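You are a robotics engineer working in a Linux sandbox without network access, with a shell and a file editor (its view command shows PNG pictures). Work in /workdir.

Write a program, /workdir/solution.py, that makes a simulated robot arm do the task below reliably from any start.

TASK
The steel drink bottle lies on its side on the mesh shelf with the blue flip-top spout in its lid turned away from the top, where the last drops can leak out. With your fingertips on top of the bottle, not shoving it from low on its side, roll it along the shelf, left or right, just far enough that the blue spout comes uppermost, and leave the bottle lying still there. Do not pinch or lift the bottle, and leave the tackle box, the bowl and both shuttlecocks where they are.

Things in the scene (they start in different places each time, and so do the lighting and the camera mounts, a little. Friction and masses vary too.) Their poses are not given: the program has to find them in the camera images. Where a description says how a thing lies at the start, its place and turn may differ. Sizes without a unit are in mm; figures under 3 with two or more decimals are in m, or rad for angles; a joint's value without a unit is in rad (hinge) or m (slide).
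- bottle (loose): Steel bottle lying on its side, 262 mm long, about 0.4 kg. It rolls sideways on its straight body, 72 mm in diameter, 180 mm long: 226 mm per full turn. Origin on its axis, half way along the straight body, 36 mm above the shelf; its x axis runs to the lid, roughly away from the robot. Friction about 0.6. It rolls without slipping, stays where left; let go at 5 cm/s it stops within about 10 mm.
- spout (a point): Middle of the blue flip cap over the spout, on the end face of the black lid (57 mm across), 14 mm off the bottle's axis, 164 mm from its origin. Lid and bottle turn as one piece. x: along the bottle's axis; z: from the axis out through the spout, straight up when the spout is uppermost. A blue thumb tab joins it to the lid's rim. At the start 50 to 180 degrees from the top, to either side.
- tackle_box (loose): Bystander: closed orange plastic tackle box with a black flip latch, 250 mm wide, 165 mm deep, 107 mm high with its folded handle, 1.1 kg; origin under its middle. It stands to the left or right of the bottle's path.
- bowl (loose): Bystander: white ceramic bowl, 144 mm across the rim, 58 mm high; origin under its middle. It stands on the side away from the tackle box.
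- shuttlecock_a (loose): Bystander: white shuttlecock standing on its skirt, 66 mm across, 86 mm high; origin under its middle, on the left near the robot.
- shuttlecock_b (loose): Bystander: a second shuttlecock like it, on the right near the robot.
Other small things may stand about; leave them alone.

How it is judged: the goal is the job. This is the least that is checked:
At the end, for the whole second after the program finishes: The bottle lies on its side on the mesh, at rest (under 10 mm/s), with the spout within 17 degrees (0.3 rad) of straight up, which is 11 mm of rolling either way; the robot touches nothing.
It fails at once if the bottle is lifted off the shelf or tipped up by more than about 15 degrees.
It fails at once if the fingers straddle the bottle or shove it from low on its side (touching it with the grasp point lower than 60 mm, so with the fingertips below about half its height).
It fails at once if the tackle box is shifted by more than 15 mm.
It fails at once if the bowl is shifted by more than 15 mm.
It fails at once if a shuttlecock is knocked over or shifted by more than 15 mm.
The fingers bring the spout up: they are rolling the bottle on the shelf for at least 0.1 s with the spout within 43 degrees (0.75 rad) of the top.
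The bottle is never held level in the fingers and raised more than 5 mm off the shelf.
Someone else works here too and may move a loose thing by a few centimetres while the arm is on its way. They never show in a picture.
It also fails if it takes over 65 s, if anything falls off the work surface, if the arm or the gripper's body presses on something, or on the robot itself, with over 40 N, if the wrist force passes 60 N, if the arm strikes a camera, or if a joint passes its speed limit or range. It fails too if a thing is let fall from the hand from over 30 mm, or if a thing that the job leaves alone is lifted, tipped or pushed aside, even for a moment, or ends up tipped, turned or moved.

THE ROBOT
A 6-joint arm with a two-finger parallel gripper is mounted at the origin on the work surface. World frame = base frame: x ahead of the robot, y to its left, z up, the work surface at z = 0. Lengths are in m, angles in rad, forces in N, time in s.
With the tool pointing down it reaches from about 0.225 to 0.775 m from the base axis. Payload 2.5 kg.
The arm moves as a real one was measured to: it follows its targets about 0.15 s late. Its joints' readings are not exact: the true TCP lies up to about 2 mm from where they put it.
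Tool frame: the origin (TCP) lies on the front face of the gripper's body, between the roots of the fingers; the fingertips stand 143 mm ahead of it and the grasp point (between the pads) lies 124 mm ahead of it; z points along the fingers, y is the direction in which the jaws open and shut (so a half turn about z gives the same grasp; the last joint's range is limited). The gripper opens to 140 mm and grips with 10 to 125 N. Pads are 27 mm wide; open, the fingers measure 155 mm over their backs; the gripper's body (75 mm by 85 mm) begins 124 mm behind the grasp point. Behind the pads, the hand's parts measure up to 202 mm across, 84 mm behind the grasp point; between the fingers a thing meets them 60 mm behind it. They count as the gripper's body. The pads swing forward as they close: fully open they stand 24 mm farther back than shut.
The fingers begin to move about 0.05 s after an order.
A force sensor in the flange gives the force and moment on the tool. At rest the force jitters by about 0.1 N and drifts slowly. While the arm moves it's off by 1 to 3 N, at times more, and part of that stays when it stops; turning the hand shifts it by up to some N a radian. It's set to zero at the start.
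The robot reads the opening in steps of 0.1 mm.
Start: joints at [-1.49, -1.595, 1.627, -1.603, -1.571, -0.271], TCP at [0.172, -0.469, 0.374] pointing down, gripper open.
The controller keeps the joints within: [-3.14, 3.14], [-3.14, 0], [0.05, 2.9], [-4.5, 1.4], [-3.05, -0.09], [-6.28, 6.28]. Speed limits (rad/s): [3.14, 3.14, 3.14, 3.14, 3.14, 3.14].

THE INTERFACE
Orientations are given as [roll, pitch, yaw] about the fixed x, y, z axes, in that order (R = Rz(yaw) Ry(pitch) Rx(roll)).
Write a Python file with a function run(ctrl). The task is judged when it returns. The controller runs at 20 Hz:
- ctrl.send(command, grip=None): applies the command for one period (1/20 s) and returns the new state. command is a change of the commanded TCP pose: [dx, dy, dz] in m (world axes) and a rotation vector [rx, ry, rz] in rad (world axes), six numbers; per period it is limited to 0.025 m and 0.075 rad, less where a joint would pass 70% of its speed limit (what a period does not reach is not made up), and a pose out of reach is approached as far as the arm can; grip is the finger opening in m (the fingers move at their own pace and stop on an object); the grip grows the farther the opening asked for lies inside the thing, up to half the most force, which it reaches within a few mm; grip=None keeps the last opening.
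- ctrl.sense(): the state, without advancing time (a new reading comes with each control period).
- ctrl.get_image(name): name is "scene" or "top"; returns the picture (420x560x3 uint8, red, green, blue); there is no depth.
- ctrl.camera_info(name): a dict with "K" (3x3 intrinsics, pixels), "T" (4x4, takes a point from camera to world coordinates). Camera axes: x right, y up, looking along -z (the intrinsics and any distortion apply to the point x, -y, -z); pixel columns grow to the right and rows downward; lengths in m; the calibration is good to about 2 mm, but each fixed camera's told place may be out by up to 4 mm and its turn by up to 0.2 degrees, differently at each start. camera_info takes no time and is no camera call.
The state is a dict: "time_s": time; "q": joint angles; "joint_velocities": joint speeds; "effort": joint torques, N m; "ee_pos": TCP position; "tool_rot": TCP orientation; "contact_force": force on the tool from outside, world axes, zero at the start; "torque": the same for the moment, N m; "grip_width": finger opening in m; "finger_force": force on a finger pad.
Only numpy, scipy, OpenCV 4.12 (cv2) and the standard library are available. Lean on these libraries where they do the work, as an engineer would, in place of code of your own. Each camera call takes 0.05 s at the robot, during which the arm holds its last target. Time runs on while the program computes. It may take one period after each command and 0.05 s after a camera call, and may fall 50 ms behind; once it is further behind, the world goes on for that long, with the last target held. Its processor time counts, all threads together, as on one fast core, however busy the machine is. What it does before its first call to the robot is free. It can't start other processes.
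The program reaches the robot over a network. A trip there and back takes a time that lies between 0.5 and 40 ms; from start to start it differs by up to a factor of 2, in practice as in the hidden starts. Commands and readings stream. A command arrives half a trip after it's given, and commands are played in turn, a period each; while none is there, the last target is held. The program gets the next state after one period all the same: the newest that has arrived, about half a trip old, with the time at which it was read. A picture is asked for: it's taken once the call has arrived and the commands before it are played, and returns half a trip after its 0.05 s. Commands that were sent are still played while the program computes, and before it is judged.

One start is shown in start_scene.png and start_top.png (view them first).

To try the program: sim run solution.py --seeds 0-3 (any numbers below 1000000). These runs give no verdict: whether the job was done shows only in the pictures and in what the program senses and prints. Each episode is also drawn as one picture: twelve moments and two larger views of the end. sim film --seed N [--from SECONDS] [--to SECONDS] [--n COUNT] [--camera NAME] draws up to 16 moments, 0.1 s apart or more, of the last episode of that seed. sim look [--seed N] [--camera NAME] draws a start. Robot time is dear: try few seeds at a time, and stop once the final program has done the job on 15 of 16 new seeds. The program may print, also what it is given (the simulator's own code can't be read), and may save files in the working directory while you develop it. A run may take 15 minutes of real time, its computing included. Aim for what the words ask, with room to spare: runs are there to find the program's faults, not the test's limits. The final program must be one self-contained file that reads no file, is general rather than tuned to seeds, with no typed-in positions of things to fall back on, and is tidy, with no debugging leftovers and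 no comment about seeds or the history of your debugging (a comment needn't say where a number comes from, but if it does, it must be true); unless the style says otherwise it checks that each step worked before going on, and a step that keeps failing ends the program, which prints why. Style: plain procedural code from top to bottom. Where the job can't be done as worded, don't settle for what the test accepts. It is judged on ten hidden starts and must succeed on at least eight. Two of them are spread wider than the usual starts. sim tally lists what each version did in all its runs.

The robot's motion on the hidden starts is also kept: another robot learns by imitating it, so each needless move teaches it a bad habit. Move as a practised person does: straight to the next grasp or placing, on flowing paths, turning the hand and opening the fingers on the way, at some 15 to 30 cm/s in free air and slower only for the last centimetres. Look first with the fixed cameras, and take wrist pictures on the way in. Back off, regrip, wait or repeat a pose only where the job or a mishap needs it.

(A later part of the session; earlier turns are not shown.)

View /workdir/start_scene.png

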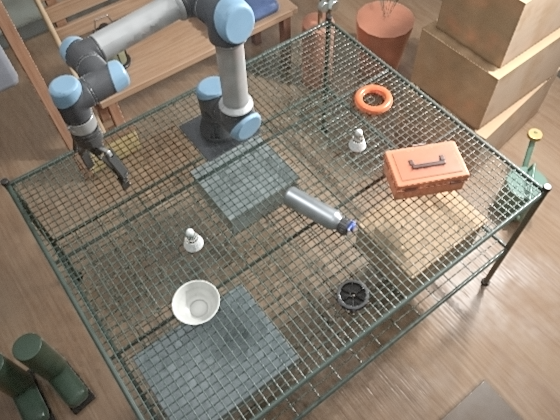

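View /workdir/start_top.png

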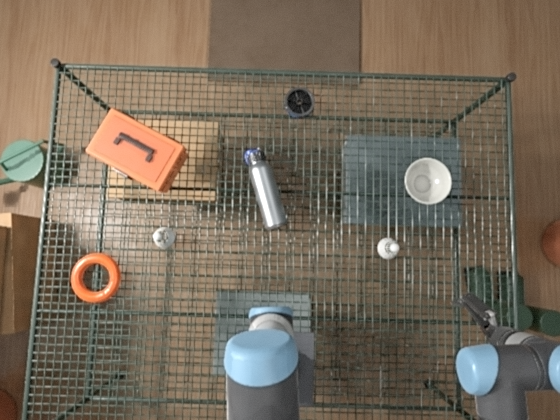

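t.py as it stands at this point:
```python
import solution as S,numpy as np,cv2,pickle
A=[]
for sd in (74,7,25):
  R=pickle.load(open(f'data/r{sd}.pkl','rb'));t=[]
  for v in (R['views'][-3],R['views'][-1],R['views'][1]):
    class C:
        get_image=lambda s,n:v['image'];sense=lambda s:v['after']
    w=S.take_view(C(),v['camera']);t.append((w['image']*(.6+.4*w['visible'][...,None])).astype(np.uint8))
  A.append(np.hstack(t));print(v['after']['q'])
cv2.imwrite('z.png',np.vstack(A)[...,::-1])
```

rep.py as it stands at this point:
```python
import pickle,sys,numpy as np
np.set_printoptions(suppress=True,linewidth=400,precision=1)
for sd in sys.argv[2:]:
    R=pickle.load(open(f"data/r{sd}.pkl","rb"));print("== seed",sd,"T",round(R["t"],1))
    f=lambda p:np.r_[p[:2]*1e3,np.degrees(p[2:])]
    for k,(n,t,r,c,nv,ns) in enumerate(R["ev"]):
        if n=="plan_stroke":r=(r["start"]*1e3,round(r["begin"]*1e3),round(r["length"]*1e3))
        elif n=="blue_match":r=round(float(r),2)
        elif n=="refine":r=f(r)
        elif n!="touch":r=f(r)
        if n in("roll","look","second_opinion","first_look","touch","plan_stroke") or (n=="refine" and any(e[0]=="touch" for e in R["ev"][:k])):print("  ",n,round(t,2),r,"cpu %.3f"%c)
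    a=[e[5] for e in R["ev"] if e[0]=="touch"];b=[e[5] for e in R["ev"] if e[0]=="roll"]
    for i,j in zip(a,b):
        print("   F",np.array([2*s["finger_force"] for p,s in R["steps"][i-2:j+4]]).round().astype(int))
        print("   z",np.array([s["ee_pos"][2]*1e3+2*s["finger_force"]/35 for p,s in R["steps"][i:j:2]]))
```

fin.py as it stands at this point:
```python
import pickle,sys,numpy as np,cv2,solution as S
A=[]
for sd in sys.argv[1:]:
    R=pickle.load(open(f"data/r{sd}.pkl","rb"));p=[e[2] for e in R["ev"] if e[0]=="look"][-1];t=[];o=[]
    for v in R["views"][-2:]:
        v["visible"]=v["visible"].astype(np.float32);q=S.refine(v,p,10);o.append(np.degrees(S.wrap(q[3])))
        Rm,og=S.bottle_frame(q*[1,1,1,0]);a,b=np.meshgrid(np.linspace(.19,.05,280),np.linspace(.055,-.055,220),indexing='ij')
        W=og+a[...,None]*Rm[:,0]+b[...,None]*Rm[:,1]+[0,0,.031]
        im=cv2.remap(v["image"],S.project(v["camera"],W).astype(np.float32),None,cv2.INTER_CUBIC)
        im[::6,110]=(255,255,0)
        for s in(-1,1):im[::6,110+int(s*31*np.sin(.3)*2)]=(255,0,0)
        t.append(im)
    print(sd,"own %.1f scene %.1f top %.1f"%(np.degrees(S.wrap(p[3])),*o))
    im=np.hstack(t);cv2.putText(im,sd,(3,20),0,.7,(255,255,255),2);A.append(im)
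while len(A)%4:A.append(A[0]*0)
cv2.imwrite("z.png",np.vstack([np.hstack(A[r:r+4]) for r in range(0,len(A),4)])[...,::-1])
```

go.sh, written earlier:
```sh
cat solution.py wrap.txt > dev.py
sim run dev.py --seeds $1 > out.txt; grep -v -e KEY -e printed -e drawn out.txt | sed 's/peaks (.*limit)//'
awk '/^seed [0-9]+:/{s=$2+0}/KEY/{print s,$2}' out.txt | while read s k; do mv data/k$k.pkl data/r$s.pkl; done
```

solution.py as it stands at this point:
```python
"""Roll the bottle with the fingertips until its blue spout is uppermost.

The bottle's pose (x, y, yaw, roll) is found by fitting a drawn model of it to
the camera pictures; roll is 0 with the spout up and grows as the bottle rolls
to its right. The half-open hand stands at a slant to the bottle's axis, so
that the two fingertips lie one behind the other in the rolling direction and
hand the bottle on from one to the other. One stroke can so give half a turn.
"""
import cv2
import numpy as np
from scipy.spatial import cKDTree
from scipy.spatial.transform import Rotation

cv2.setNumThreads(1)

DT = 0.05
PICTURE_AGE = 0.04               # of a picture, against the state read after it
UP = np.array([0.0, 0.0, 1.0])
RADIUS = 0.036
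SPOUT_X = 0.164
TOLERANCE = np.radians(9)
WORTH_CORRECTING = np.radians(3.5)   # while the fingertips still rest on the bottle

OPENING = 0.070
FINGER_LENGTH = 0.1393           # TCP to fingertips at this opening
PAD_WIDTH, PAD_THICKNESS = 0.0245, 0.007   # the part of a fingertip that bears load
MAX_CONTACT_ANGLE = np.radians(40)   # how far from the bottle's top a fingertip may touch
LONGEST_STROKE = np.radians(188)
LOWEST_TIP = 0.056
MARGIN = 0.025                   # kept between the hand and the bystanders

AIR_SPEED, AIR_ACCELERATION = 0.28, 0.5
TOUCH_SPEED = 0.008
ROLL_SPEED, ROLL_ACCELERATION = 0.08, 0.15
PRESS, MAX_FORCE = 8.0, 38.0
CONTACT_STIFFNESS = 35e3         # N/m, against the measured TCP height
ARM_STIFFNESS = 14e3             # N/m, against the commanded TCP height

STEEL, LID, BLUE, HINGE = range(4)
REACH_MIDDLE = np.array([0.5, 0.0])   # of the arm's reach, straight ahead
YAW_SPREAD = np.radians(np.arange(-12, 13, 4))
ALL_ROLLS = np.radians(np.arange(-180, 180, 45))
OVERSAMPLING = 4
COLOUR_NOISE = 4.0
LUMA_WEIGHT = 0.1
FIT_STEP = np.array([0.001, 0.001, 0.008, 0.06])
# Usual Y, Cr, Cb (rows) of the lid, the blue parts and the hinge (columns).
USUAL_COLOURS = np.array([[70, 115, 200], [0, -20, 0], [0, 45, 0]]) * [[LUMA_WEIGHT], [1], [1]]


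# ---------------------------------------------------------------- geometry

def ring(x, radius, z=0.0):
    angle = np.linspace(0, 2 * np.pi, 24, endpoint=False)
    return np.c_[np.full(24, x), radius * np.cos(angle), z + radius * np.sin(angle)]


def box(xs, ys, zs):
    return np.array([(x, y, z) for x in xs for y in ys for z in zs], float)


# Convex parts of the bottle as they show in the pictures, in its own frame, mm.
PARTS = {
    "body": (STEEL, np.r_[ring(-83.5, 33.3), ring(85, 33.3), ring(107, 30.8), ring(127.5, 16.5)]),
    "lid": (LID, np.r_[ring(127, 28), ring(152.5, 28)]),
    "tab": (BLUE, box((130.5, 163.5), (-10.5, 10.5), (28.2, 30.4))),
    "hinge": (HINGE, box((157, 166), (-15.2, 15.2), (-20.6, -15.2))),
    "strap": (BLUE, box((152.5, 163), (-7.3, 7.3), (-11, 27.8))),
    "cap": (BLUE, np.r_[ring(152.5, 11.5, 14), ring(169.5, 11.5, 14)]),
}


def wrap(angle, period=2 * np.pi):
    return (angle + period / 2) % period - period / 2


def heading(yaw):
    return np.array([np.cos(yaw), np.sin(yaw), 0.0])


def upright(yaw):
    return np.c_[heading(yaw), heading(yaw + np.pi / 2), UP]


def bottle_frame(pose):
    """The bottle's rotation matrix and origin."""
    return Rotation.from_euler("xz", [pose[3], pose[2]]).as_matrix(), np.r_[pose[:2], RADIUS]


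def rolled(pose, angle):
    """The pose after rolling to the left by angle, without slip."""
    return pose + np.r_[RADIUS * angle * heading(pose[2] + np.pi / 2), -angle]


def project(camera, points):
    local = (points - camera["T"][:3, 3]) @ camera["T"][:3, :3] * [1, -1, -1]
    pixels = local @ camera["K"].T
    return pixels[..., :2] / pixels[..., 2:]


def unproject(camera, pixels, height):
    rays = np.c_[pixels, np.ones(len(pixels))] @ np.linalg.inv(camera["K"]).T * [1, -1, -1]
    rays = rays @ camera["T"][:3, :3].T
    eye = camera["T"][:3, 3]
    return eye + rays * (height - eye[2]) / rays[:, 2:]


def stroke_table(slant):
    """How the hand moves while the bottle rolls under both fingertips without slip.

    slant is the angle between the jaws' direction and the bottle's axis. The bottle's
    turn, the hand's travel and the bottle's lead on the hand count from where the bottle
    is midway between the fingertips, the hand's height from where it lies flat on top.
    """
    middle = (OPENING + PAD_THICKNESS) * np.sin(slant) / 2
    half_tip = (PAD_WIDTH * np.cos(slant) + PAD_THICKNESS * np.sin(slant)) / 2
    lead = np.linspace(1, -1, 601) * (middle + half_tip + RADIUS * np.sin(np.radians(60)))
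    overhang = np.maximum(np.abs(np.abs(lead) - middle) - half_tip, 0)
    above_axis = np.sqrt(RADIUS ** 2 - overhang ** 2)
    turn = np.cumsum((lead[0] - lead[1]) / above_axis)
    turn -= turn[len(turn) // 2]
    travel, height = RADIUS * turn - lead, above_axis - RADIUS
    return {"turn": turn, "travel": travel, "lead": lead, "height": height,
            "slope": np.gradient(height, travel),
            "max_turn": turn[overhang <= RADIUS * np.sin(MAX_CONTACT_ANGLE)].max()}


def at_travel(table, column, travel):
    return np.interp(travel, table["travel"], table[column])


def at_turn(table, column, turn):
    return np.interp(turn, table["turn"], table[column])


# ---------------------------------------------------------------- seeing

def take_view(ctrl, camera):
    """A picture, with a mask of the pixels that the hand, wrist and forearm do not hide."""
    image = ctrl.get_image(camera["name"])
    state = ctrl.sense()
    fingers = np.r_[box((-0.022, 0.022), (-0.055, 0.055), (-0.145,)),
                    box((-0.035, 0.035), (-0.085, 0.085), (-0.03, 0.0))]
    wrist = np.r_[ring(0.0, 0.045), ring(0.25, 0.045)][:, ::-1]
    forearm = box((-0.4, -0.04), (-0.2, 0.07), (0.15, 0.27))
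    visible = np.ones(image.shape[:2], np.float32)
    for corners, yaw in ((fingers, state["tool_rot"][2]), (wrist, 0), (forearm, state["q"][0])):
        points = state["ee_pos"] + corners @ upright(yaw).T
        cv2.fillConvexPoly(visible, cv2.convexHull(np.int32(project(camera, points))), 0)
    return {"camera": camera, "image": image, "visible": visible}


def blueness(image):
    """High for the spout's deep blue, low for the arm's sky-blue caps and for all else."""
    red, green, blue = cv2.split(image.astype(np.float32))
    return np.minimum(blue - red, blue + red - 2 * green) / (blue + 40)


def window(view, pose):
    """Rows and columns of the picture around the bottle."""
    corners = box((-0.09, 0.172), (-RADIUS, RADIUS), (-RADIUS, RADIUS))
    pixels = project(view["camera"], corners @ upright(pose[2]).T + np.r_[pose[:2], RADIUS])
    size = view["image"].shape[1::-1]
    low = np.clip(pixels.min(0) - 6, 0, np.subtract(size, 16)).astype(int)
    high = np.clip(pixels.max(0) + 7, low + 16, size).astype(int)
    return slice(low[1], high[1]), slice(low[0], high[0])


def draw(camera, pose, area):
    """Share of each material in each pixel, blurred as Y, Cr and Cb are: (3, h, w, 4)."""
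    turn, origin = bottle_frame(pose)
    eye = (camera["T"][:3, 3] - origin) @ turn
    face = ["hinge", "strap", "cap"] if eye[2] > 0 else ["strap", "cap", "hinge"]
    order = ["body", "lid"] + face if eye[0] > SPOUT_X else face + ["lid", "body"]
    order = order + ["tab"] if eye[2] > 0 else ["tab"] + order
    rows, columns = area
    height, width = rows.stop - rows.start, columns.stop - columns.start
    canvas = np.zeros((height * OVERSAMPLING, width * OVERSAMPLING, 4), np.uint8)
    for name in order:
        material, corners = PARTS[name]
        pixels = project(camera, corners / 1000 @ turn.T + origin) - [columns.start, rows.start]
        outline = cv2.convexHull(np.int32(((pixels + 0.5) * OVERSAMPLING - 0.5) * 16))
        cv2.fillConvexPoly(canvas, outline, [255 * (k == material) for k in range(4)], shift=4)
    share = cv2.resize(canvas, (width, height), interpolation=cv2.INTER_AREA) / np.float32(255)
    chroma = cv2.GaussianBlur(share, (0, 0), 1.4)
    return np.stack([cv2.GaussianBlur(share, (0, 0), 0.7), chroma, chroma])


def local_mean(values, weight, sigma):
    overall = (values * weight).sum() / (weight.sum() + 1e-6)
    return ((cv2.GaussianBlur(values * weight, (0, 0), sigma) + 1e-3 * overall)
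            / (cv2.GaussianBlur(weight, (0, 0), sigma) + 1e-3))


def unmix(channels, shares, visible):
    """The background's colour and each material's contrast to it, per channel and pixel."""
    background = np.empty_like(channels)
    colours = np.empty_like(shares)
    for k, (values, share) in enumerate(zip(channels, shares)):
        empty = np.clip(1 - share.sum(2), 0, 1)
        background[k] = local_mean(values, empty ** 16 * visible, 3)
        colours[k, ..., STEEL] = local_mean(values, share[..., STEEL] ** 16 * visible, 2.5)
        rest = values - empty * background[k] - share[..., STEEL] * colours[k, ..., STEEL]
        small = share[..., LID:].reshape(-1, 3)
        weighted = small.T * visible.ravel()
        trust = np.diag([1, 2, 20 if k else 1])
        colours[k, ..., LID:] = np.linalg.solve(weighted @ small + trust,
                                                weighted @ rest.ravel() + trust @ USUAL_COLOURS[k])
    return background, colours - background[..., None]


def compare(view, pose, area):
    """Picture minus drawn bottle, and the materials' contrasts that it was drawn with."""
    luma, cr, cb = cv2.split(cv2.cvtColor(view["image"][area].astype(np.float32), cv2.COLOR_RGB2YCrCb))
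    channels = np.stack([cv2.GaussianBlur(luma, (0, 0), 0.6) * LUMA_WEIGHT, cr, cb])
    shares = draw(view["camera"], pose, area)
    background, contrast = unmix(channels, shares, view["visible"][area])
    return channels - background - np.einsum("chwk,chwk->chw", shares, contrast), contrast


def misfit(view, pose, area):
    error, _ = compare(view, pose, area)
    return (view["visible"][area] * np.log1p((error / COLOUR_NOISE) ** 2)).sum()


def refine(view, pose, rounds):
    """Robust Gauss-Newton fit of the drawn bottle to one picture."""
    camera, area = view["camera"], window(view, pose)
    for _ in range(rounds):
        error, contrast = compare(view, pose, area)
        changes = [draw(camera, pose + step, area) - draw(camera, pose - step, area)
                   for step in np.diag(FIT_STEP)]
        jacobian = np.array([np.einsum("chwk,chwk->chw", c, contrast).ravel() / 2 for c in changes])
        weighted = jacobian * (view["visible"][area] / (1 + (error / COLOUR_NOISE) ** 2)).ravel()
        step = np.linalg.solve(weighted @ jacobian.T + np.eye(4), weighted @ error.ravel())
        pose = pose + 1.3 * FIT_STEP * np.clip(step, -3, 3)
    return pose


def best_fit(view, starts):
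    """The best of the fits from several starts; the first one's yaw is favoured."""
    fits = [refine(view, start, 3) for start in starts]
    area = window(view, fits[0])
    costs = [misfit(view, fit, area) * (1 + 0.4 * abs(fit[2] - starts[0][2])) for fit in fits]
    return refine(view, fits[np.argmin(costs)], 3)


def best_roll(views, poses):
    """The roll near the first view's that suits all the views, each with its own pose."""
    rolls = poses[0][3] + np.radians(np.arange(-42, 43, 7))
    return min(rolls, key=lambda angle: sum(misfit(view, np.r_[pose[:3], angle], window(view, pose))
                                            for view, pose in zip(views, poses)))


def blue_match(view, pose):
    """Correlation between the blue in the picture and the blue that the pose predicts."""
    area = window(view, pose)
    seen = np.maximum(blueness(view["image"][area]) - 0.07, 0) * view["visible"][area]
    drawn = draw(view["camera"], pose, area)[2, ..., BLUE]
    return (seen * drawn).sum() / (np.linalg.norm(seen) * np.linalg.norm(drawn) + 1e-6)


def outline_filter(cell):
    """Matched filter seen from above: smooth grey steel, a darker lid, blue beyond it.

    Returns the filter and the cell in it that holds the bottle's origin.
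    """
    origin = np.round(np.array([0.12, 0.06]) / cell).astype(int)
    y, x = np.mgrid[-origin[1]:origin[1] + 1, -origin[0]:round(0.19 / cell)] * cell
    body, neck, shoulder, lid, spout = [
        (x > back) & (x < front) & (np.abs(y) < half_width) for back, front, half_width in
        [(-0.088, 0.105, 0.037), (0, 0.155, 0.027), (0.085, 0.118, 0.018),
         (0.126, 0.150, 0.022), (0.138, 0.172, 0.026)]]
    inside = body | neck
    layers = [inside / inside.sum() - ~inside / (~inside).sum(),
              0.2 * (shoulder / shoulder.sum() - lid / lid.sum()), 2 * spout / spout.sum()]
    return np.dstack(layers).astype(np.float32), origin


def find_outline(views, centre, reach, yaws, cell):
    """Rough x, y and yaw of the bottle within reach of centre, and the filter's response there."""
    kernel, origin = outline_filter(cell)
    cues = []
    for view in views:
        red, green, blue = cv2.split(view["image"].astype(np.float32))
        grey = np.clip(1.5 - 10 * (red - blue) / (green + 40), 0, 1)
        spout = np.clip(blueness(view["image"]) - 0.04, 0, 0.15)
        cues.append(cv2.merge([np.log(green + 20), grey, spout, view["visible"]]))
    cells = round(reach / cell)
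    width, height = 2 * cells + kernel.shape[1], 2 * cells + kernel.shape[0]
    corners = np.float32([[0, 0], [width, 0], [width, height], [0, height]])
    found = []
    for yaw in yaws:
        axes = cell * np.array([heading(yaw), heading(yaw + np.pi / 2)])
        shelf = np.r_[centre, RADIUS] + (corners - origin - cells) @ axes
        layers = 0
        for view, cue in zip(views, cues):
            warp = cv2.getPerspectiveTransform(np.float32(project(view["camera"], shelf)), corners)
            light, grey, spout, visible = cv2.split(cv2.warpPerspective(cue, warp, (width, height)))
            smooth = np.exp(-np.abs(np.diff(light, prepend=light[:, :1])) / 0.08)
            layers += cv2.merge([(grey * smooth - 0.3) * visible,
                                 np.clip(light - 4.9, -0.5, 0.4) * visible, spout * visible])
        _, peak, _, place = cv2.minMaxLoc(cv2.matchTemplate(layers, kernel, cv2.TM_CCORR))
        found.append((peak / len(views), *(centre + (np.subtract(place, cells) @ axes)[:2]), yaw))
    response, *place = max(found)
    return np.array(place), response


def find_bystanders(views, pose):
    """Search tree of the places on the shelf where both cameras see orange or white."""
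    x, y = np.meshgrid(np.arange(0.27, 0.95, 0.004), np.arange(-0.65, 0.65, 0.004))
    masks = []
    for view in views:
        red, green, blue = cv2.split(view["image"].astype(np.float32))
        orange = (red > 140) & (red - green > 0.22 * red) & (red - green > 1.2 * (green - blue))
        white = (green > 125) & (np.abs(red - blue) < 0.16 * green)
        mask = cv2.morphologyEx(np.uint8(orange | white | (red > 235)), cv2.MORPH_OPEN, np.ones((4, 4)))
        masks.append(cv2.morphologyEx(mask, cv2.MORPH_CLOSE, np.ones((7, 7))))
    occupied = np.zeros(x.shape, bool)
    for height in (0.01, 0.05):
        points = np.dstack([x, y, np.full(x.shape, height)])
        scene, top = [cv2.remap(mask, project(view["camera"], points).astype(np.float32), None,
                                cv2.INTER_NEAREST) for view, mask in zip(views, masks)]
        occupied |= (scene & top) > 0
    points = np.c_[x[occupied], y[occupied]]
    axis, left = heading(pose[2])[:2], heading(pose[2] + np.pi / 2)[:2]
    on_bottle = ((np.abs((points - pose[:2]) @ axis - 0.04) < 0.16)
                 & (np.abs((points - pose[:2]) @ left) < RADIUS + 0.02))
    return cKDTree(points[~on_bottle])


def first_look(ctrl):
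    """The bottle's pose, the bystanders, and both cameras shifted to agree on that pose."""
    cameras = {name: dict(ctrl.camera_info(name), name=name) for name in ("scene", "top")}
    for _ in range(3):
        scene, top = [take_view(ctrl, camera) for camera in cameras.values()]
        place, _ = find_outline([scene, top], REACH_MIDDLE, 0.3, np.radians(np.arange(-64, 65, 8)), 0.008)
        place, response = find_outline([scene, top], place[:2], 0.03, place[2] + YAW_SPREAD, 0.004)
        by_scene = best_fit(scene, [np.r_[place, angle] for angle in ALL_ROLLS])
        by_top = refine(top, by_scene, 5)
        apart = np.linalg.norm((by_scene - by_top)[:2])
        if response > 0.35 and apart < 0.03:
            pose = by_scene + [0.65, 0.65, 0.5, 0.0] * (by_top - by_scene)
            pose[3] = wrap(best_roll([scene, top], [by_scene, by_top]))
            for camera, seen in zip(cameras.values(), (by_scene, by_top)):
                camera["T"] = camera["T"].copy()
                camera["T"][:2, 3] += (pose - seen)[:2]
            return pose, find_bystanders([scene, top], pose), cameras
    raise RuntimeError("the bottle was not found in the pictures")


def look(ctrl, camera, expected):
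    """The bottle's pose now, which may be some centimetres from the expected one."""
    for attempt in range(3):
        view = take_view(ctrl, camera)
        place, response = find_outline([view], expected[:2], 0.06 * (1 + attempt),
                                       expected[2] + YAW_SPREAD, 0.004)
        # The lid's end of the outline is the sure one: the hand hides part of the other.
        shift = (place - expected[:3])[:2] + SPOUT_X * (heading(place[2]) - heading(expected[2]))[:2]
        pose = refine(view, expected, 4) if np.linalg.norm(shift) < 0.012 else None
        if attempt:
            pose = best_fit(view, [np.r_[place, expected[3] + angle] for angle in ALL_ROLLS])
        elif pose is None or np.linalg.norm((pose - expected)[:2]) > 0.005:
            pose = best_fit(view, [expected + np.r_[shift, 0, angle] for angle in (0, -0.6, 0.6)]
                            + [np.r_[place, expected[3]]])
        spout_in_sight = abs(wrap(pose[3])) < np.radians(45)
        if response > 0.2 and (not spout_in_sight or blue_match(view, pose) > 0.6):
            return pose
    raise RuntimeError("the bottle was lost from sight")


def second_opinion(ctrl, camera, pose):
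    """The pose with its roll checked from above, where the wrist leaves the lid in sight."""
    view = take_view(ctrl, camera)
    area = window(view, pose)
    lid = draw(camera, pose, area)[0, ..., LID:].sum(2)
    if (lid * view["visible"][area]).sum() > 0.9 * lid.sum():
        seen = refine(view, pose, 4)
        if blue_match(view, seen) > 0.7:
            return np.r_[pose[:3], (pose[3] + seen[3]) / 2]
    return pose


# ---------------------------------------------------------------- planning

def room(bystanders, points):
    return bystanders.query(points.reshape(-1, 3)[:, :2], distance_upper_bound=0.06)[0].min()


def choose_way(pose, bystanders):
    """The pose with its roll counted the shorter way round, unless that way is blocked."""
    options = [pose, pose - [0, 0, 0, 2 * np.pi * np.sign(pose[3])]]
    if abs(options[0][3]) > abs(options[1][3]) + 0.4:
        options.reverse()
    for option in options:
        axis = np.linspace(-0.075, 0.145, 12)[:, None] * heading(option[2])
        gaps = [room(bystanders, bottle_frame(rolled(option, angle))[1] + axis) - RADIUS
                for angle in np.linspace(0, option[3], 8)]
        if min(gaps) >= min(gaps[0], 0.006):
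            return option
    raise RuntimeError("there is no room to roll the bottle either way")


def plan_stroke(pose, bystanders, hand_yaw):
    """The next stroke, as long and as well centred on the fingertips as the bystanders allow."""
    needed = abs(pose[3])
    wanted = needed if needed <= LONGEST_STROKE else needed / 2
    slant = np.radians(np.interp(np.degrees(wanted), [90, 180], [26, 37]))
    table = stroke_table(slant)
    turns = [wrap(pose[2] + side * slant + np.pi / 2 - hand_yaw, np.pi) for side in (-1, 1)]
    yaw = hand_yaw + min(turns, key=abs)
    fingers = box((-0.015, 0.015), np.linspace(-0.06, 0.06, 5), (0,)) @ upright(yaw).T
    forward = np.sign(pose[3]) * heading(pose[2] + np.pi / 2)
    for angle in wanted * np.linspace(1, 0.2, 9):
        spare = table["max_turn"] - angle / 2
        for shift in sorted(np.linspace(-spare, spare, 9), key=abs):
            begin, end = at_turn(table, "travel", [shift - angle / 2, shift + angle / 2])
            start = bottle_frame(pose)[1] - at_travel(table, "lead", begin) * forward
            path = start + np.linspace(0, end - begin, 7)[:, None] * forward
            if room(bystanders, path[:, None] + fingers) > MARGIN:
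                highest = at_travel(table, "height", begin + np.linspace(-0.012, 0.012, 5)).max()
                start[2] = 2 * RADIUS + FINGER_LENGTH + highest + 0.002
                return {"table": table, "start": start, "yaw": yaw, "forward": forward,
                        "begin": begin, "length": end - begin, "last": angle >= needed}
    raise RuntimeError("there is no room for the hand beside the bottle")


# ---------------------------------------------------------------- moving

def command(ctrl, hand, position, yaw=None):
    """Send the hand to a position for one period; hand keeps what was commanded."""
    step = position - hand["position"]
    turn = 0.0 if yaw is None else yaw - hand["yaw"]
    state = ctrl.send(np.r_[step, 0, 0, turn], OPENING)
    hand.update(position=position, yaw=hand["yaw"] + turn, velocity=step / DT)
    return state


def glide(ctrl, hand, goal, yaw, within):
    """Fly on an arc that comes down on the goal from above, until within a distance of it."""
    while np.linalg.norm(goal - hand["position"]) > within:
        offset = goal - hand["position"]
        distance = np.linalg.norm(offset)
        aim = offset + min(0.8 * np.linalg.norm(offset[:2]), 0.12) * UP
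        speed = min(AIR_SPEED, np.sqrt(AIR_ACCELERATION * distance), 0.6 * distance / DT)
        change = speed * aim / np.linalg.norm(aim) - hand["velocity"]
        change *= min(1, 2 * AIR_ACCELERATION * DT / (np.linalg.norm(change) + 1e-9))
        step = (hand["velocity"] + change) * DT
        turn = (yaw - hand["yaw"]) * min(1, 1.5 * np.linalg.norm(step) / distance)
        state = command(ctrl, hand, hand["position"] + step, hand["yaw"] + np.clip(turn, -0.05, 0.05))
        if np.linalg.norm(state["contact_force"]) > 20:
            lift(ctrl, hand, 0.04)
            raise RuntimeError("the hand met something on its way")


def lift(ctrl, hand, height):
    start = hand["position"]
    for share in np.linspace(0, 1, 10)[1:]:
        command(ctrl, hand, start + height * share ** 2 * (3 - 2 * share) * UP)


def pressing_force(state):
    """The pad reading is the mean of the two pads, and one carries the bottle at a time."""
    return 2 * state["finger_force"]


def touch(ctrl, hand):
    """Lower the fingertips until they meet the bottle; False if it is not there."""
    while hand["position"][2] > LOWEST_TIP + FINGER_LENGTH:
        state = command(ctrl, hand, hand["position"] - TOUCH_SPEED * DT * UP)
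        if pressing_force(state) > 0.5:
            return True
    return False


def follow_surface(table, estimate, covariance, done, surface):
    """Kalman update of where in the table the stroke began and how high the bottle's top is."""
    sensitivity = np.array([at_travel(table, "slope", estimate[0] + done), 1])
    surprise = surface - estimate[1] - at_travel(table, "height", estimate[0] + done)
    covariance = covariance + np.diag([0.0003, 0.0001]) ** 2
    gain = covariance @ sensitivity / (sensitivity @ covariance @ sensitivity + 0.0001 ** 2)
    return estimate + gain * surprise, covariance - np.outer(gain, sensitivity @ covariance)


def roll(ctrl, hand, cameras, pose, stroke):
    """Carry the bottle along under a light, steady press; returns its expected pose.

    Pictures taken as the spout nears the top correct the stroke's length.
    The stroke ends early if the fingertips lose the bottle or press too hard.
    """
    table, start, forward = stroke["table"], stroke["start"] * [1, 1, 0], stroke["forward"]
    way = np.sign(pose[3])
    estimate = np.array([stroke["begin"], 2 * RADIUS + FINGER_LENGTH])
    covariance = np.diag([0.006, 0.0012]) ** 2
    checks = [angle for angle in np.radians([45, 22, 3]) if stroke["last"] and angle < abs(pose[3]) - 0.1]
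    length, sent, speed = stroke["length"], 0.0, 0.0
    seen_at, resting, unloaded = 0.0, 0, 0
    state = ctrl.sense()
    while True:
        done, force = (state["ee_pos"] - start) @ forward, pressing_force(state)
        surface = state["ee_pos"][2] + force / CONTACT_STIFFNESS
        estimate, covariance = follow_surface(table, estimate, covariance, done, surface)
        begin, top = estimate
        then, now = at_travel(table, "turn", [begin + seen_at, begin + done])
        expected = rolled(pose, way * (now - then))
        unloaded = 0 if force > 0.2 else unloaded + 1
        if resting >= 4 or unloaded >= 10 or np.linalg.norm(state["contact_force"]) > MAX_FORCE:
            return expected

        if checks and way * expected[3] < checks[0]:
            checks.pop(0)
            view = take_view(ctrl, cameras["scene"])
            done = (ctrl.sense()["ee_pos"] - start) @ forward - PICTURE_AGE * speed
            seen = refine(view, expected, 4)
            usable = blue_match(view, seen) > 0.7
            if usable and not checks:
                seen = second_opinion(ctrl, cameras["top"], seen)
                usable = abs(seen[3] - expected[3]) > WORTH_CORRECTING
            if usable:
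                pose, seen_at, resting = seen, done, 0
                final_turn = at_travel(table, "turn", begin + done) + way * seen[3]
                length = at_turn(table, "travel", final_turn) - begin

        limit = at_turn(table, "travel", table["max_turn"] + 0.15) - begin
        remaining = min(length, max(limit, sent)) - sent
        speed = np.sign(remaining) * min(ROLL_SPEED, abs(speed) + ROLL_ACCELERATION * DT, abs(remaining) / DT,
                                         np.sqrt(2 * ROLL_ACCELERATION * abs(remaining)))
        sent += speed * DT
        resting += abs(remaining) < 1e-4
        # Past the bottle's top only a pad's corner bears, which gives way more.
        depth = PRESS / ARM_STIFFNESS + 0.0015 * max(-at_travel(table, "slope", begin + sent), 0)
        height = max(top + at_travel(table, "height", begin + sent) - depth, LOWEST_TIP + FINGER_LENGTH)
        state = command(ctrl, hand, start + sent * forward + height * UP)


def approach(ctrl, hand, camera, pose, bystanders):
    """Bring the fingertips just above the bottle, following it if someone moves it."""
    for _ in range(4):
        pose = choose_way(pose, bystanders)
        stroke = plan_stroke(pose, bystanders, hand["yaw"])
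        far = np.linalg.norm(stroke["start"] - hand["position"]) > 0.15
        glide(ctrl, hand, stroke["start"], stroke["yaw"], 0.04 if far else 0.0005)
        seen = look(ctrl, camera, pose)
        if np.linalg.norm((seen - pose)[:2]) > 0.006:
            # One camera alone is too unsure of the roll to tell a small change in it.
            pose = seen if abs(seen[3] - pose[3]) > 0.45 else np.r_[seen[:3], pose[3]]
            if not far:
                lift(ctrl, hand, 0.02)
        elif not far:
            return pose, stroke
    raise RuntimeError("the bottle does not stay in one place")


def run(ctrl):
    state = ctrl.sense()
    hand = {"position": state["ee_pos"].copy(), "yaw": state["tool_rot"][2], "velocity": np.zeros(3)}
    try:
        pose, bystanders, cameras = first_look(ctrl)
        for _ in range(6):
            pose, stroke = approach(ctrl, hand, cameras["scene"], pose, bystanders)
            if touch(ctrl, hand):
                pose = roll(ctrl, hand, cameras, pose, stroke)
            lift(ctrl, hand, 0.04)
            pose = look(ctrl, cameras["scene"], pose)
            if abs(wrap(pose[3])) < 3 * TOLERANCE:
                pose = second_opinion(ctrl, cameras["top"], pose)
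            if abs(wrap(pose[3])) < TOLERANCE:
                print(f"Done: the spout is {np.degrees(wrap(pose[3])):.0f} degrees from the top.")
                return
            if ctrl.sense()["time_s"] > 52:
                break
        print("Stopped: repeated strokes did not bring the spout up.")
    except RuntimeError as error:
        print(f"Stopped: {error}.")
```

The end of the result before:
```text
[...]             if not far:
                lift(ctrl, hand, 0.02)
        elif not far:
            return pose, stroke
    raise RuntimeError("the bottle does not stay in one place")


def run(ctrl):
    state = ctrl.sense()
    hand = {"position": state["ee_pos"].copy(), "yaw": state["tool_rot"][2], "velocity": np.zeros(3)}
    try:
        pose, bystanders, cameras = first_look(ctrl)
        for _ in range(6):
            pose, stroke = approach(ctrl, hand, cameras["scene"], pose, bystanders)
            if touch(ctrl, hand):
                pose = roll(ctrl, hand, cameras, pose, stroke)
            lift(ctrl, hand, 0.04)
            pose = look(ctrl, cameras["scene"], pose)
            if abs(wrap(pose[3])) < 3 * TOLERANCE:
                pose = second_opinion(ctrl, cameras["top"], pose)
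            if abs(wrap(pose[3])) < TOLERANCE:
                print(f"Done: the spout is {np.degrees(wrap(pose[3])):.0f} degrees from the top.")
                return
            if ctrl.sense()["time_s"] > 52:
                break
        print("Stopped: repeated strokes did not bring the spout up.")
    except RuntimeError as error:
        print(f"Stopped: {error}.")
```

```bash
cd /workdir; export OMP_NUM_THREADS=1; cat > t.py <<'E'
import solution as S,numpy as np,cv2,pickle,glob
np.set_printoptions(precision=2,suppress=True,linewidth=200)
def m2(view,pose):
    area=S.window(view,pose);r,g,b=cv2.split(view['image'][area].astype(np.float32));d=S.draw(view['camera'],pose,area)[2,...,2]
    seen=np.maximum(b-np.maximum(r,g)-10,0)*view['visible'][area]*cv2.dilate(np.uint8(d>.05),np.ones((15,15)))
    return (seen*d).sum()/(np.linalg.norm(seen)*np.linalg.norm(d)+1e-6)
O=[];A=[]
for f in sorted(glob.glob('data/r*.pkl')):
    R=pickle.load(open(f,'rb'));tt=[e[1] for e in R['ev'] if e[0]=='touch'];seen=set()
    for v in R['views']:v['visible']=v['visible'].astype(np.float32)
    for e in R['ev']:
        if e[0]=='refine' and tt and e[1]>tt[0] and e[4] not in seen:
            seen.add(e[4]);p=e[2][0] if isinstance(e[2],tuple) else e[2];v=R['views'][e[4]-1]
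            if abs(S.wrap(p[3]))<.9:p=S.refine(v,p,3);O.append((int(f[6:-4]),S.blue_match(v,p),m2(v,p),m2(v,p+[0,.015,0,0]),m2(v,p+[.015,0,0,0])))
        if e[0]=='second_opinion':
            v=R['views'][e[4]-1];u,w=S.project(v['camera'],np.r_[e[2][:2],.036]+.12*S.heading(e[2][2])).astype(int)
            A.append(cv2.resize((v['image']*(.6+.4*v['visible'][...,None])).astype(np.uint8)[w-40:w+40,u-40:u+40],None,fx=3.5,fy=3.5))
O=np.array(O);print(O[O[:,1].argsort()][:8]);print(O[O[:,2].argsort()][:8]);print(np.percentile(O[:,3:],[50,95],axis=0))
cv2.imwrite('z.png',np.hstack(A)[...,::-1])
E
python3 t.py
```

View /workdir/z.png

```text
[[47.    0.53  0.6   0.28  0.42]
 [47.    0.54  0.6   0.28  0.42]
 [47.    0.55  0.62  0.3   0.44]
 [47.    0.6   0.75  0.36  0.53]
 [44.    0.7   0.94  0.43  0.67]
 [44.    0.72  0.94  0.46  0.66]
 [47.    0.74  0.85  0.42  0.54]
 [ 7.    0.74  0.87  0.46  0.6 ]]
[[47.    0.54  0.6   0.28  0.42]
 [47.    0.53  0.6   0.28  0.42]
 [47.    0.55  0.62  0.3   0.44]
 [47.    0.6   0.75  0.36  0.53]
 [47.    0.74  0.85  0.42  0.54]
 [ 7.    0.74  0.87  0.46  0.6 ]
 [24.    0.89  0.93  0.53  0.54]
 [ 7.    0.9   0.93  0.45  0.67]]
[[0.49 0.65]
 [0.65 0.73]]
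```

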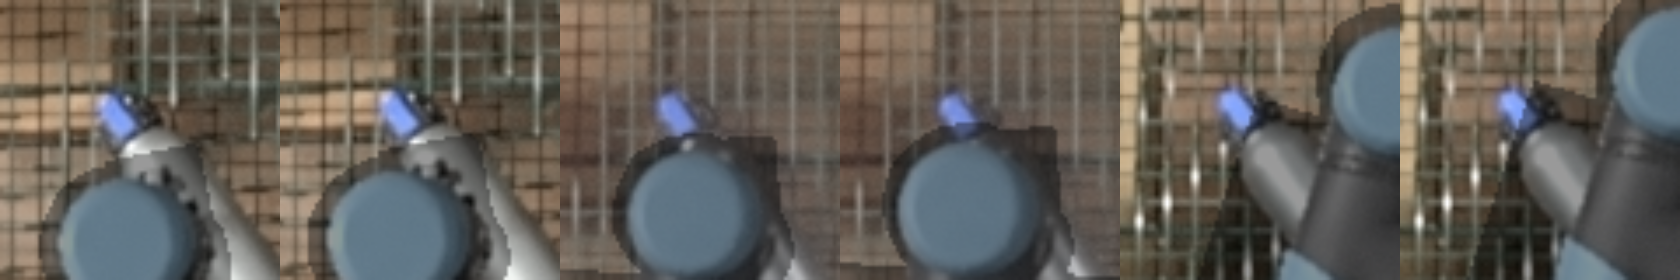

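```bash
cd /workdir; export OMP_NUM_THREADS=1; python3 - <<'E'
s=open('solution.py').read()
def rep(a,b,n=1):
    global s
    assert s.count(a)==n,a
    s=s.replace(a,b)
rep('''    forearm = box((-0.4, -0.04), (-0.2, 0.07), (0.15, 0.27))
''','''    wrist = np.r_[wrist, box((-0.08,), (-0.04, 0.04), (0.15, 0.24))]
    forearm = box((-0.4, -0.06), (-0.2, 0.055), (0.15, 0.24))
''')
rep('''    wrist = np.r_[ring(0.0, 0.045), ring(0.25, 0.045)][:, ::-1]
    wrist = np.r_[wrist, box''','''    wrist = np.r_[ring(0.0, 0.045)[:, ::-1], ring(0.25, 0.045)[:, ::-1],
                  box''')
rep('''    for corners, yaw in ((fingers, state["tool_rot"][2]), (wrist, 0), (forearm, state["q"][0])):
''','''    hand_yaw, arm_yaw = state["tool_rot"][2], state["q"][0]
    for corners, yaw in ((fingers, hand_yaw), (wrist, arm_yaw), (forearm, arm_yaw)):
''')
a=s.index("def blueness");b=s.index("def window");s=s[:a]+s[b:]
rep('''        spout = np.clip(blueness(view["image"]) - 0.04, 0, 0.15)
''','''        # High for the spout's deep blue, but not for the arm's sky-blue caps.
        deep_blue = np.minimum(blue - red, blue + red - 2 * green) / (blue + 40)
        spout = np.clip(deep_blue - 0.04, 0, 0.15)
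''')
a=s.index("def blue_match");b=s.index("def outline_filter")
s=s[:a]+'''def blue_agrees(view, pose):
    """Whether the picture shows blue where the pose predicts it; a highlight may hide some."""
    area = window(view, pose)
    drawn = draw(view["camera"], pose, area)[2, ..., BLUE]
    near = cv2.dilate(np.uint8(drawn > 0.05), np.ones((15, 15))) * view["visible"][area]
    red, green, blue = cv2.split(view["image"][area].astype(np.float32))
    seen = np.maximum(blue - np.maximum(red, green) - 10, 0) * near
    return (seen * drawn).sum() > 0.45 * np.linalg.norm(seen) * np.linalg.norm(drawn)


'''+s[b:]
rep("blue_match(view, pose) > 0.6","blue_agrees(view, pose)")
rep("blue_match(view, seen) > 0.7","blue_agrees(view, seen)",2)
a=s.index("def unproject");b=s.index("def stroke_table");s=s[:a]+s[b:]
rep('''        speed = np.sign(remaining) * min(ROLL_SPEED, abs(speed) + ROLL_ACCELERATION * DT, abs(remaining) / DT,
                                         np.sqrt(2 * ROLL_ACCELERATION * abs(remaining)))
''','''        braking = min(np.sqrt(2 * ROLL_ACCELERATION * abs(remaining)), abs(remaining) / DT)
        speed = np.sign(remaining) * min(ROLL_SPEED, abs(speed) + ROLL_ACCELERATION * DT, braking)
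''')
rep("One stroke can so give half a turn.","One stroke then gives up to half a turn.")
rep('''    """The pad reading is the mean of the two pads, and one carries the bottle at a time."""''','''    """The force on the bottle; the pad reading is half of it."""''')
rep("# of the arm's reach, straight ahead","# centre of the area searched for the bottle")
s=s.replace("REACH_MIDDLE","SEARCH_CENTRE")
open('solution.py','w').write(s)
E
sed -i 's/refine blue_match/refine/' wrap.txt; bash go.sh 47,74;  python3 rep.py v 47 74 |grep -v -e "   z" -e plan_; python3 fin.py 47 74; python3 -m pyflakes solution.py; awk 'length>110' solution.py
```

```text
seed 47: ran (10.67 s, 0.61 s of it while the program computed)
  : {'wrist_N': 13.12, 'joint_speed': 0.24}
    Done: the spout is 2 degrees from the top.
seed 74: ran (12.03 s, 0.44 s of it while the program computed)
  : {'wrist_N': 11.67, 'joint_speed': 0.3}
    Done: the spout is -3 degrees from the top.
2 run
== seed 47 T 7.1
   first_look 0.62 [522.2 130.2  19.4 -47.4] cpu 0.526
   look 3.53 [522.3 130.2  18.8 -54.5] cpu 0.055
   look 4.14 [522.3 130.2  18.8 -53.7] cpu 0.059
   touch 4.59 True cpu 0.006
   refine 5.45 [527.8 112.1  21.1 -21.6] cpu 0.031
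   refine 5.91 [533.   98.7  21.1  -8.9] cpu 0.034
   second_opinion 5.97 [533.   98.7  21.1  -8.9] cpu 0.008
   roll 6.52 [535.   93.6  21.1  -0.2] cpu 0.110
   refine 7.08 [533.6  95.3  19.9   1.9] cpu 0.041
   look 7.08 [533.6  95.3  19.9   1.9] cpu 0.063
   second_opinion 7.14 [533.6  95.3  19.9   1.9] cpu 0.006
   F [ 0  8 13 13 10  8  7  7  7  7  7  7  7  8  9  8  6  3  3  4  5  7  8  8  8  8  7  7  7  7  7  7  7  7  7  7  7  7  3  0  0]
== seed 74 T 8.5
   first_look 0.57 [ 465.5   88.7   37.6 -162.8] cpu 0.471
   look 3.33 [ 465.9   88.    38.  -156.1] cpu 0.048
   look 3.85 [ 465.7   87.9   37.9 -156. ] cpu 0.046
   touch 4.55 True cpu 0.002
   refine 6.87 [512.   28.   38.  -36.5] cpu 0.029
   refine 7.18 [517.3  20.2  38.4 -20.8] cpu 0.045
   refine 7.65 [525.8   8.7  38.9  -1.1] cpu 0.028
   refine 7.72 [527.5   7.8  38.7  -5.8] cpu 0.037
   second_opinion 7.72 [525.8   8.7  38.9  -3.5] cpu 0.043
   roll 7.92 [525.6   9.8  38.4   0.2] cpu 0.184
   refine 8.43 [525.4   9.   38.5   1.5] cpu 0.029
   look 8.43 [525.4   9.   38.5   1.5] cpu 0.049
   refine 8.49 [526.2   9.1  37.9  -6.7] cpu 0.038
   second_opinion 8.49 [525.4   9.   38.5  -2.6] cpu 0.044
   F [ 0  1  2  4  4  4  5  5  6  6  7  8  9 10 11 11 11 11 11  9  8  7  7  6  6  6  5  5  4  4  3  3  2  1  4  7  9 10 11 11 11 10  8  7  6  5  5  5  6  5  4  3  3  3  4  4  5  5  6  6  7  7  7  7  7  5  1  0]
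47 own 1.9 scene 1.6 top -2.4
74 own 1.5 scene 1.9 top -6.4
```

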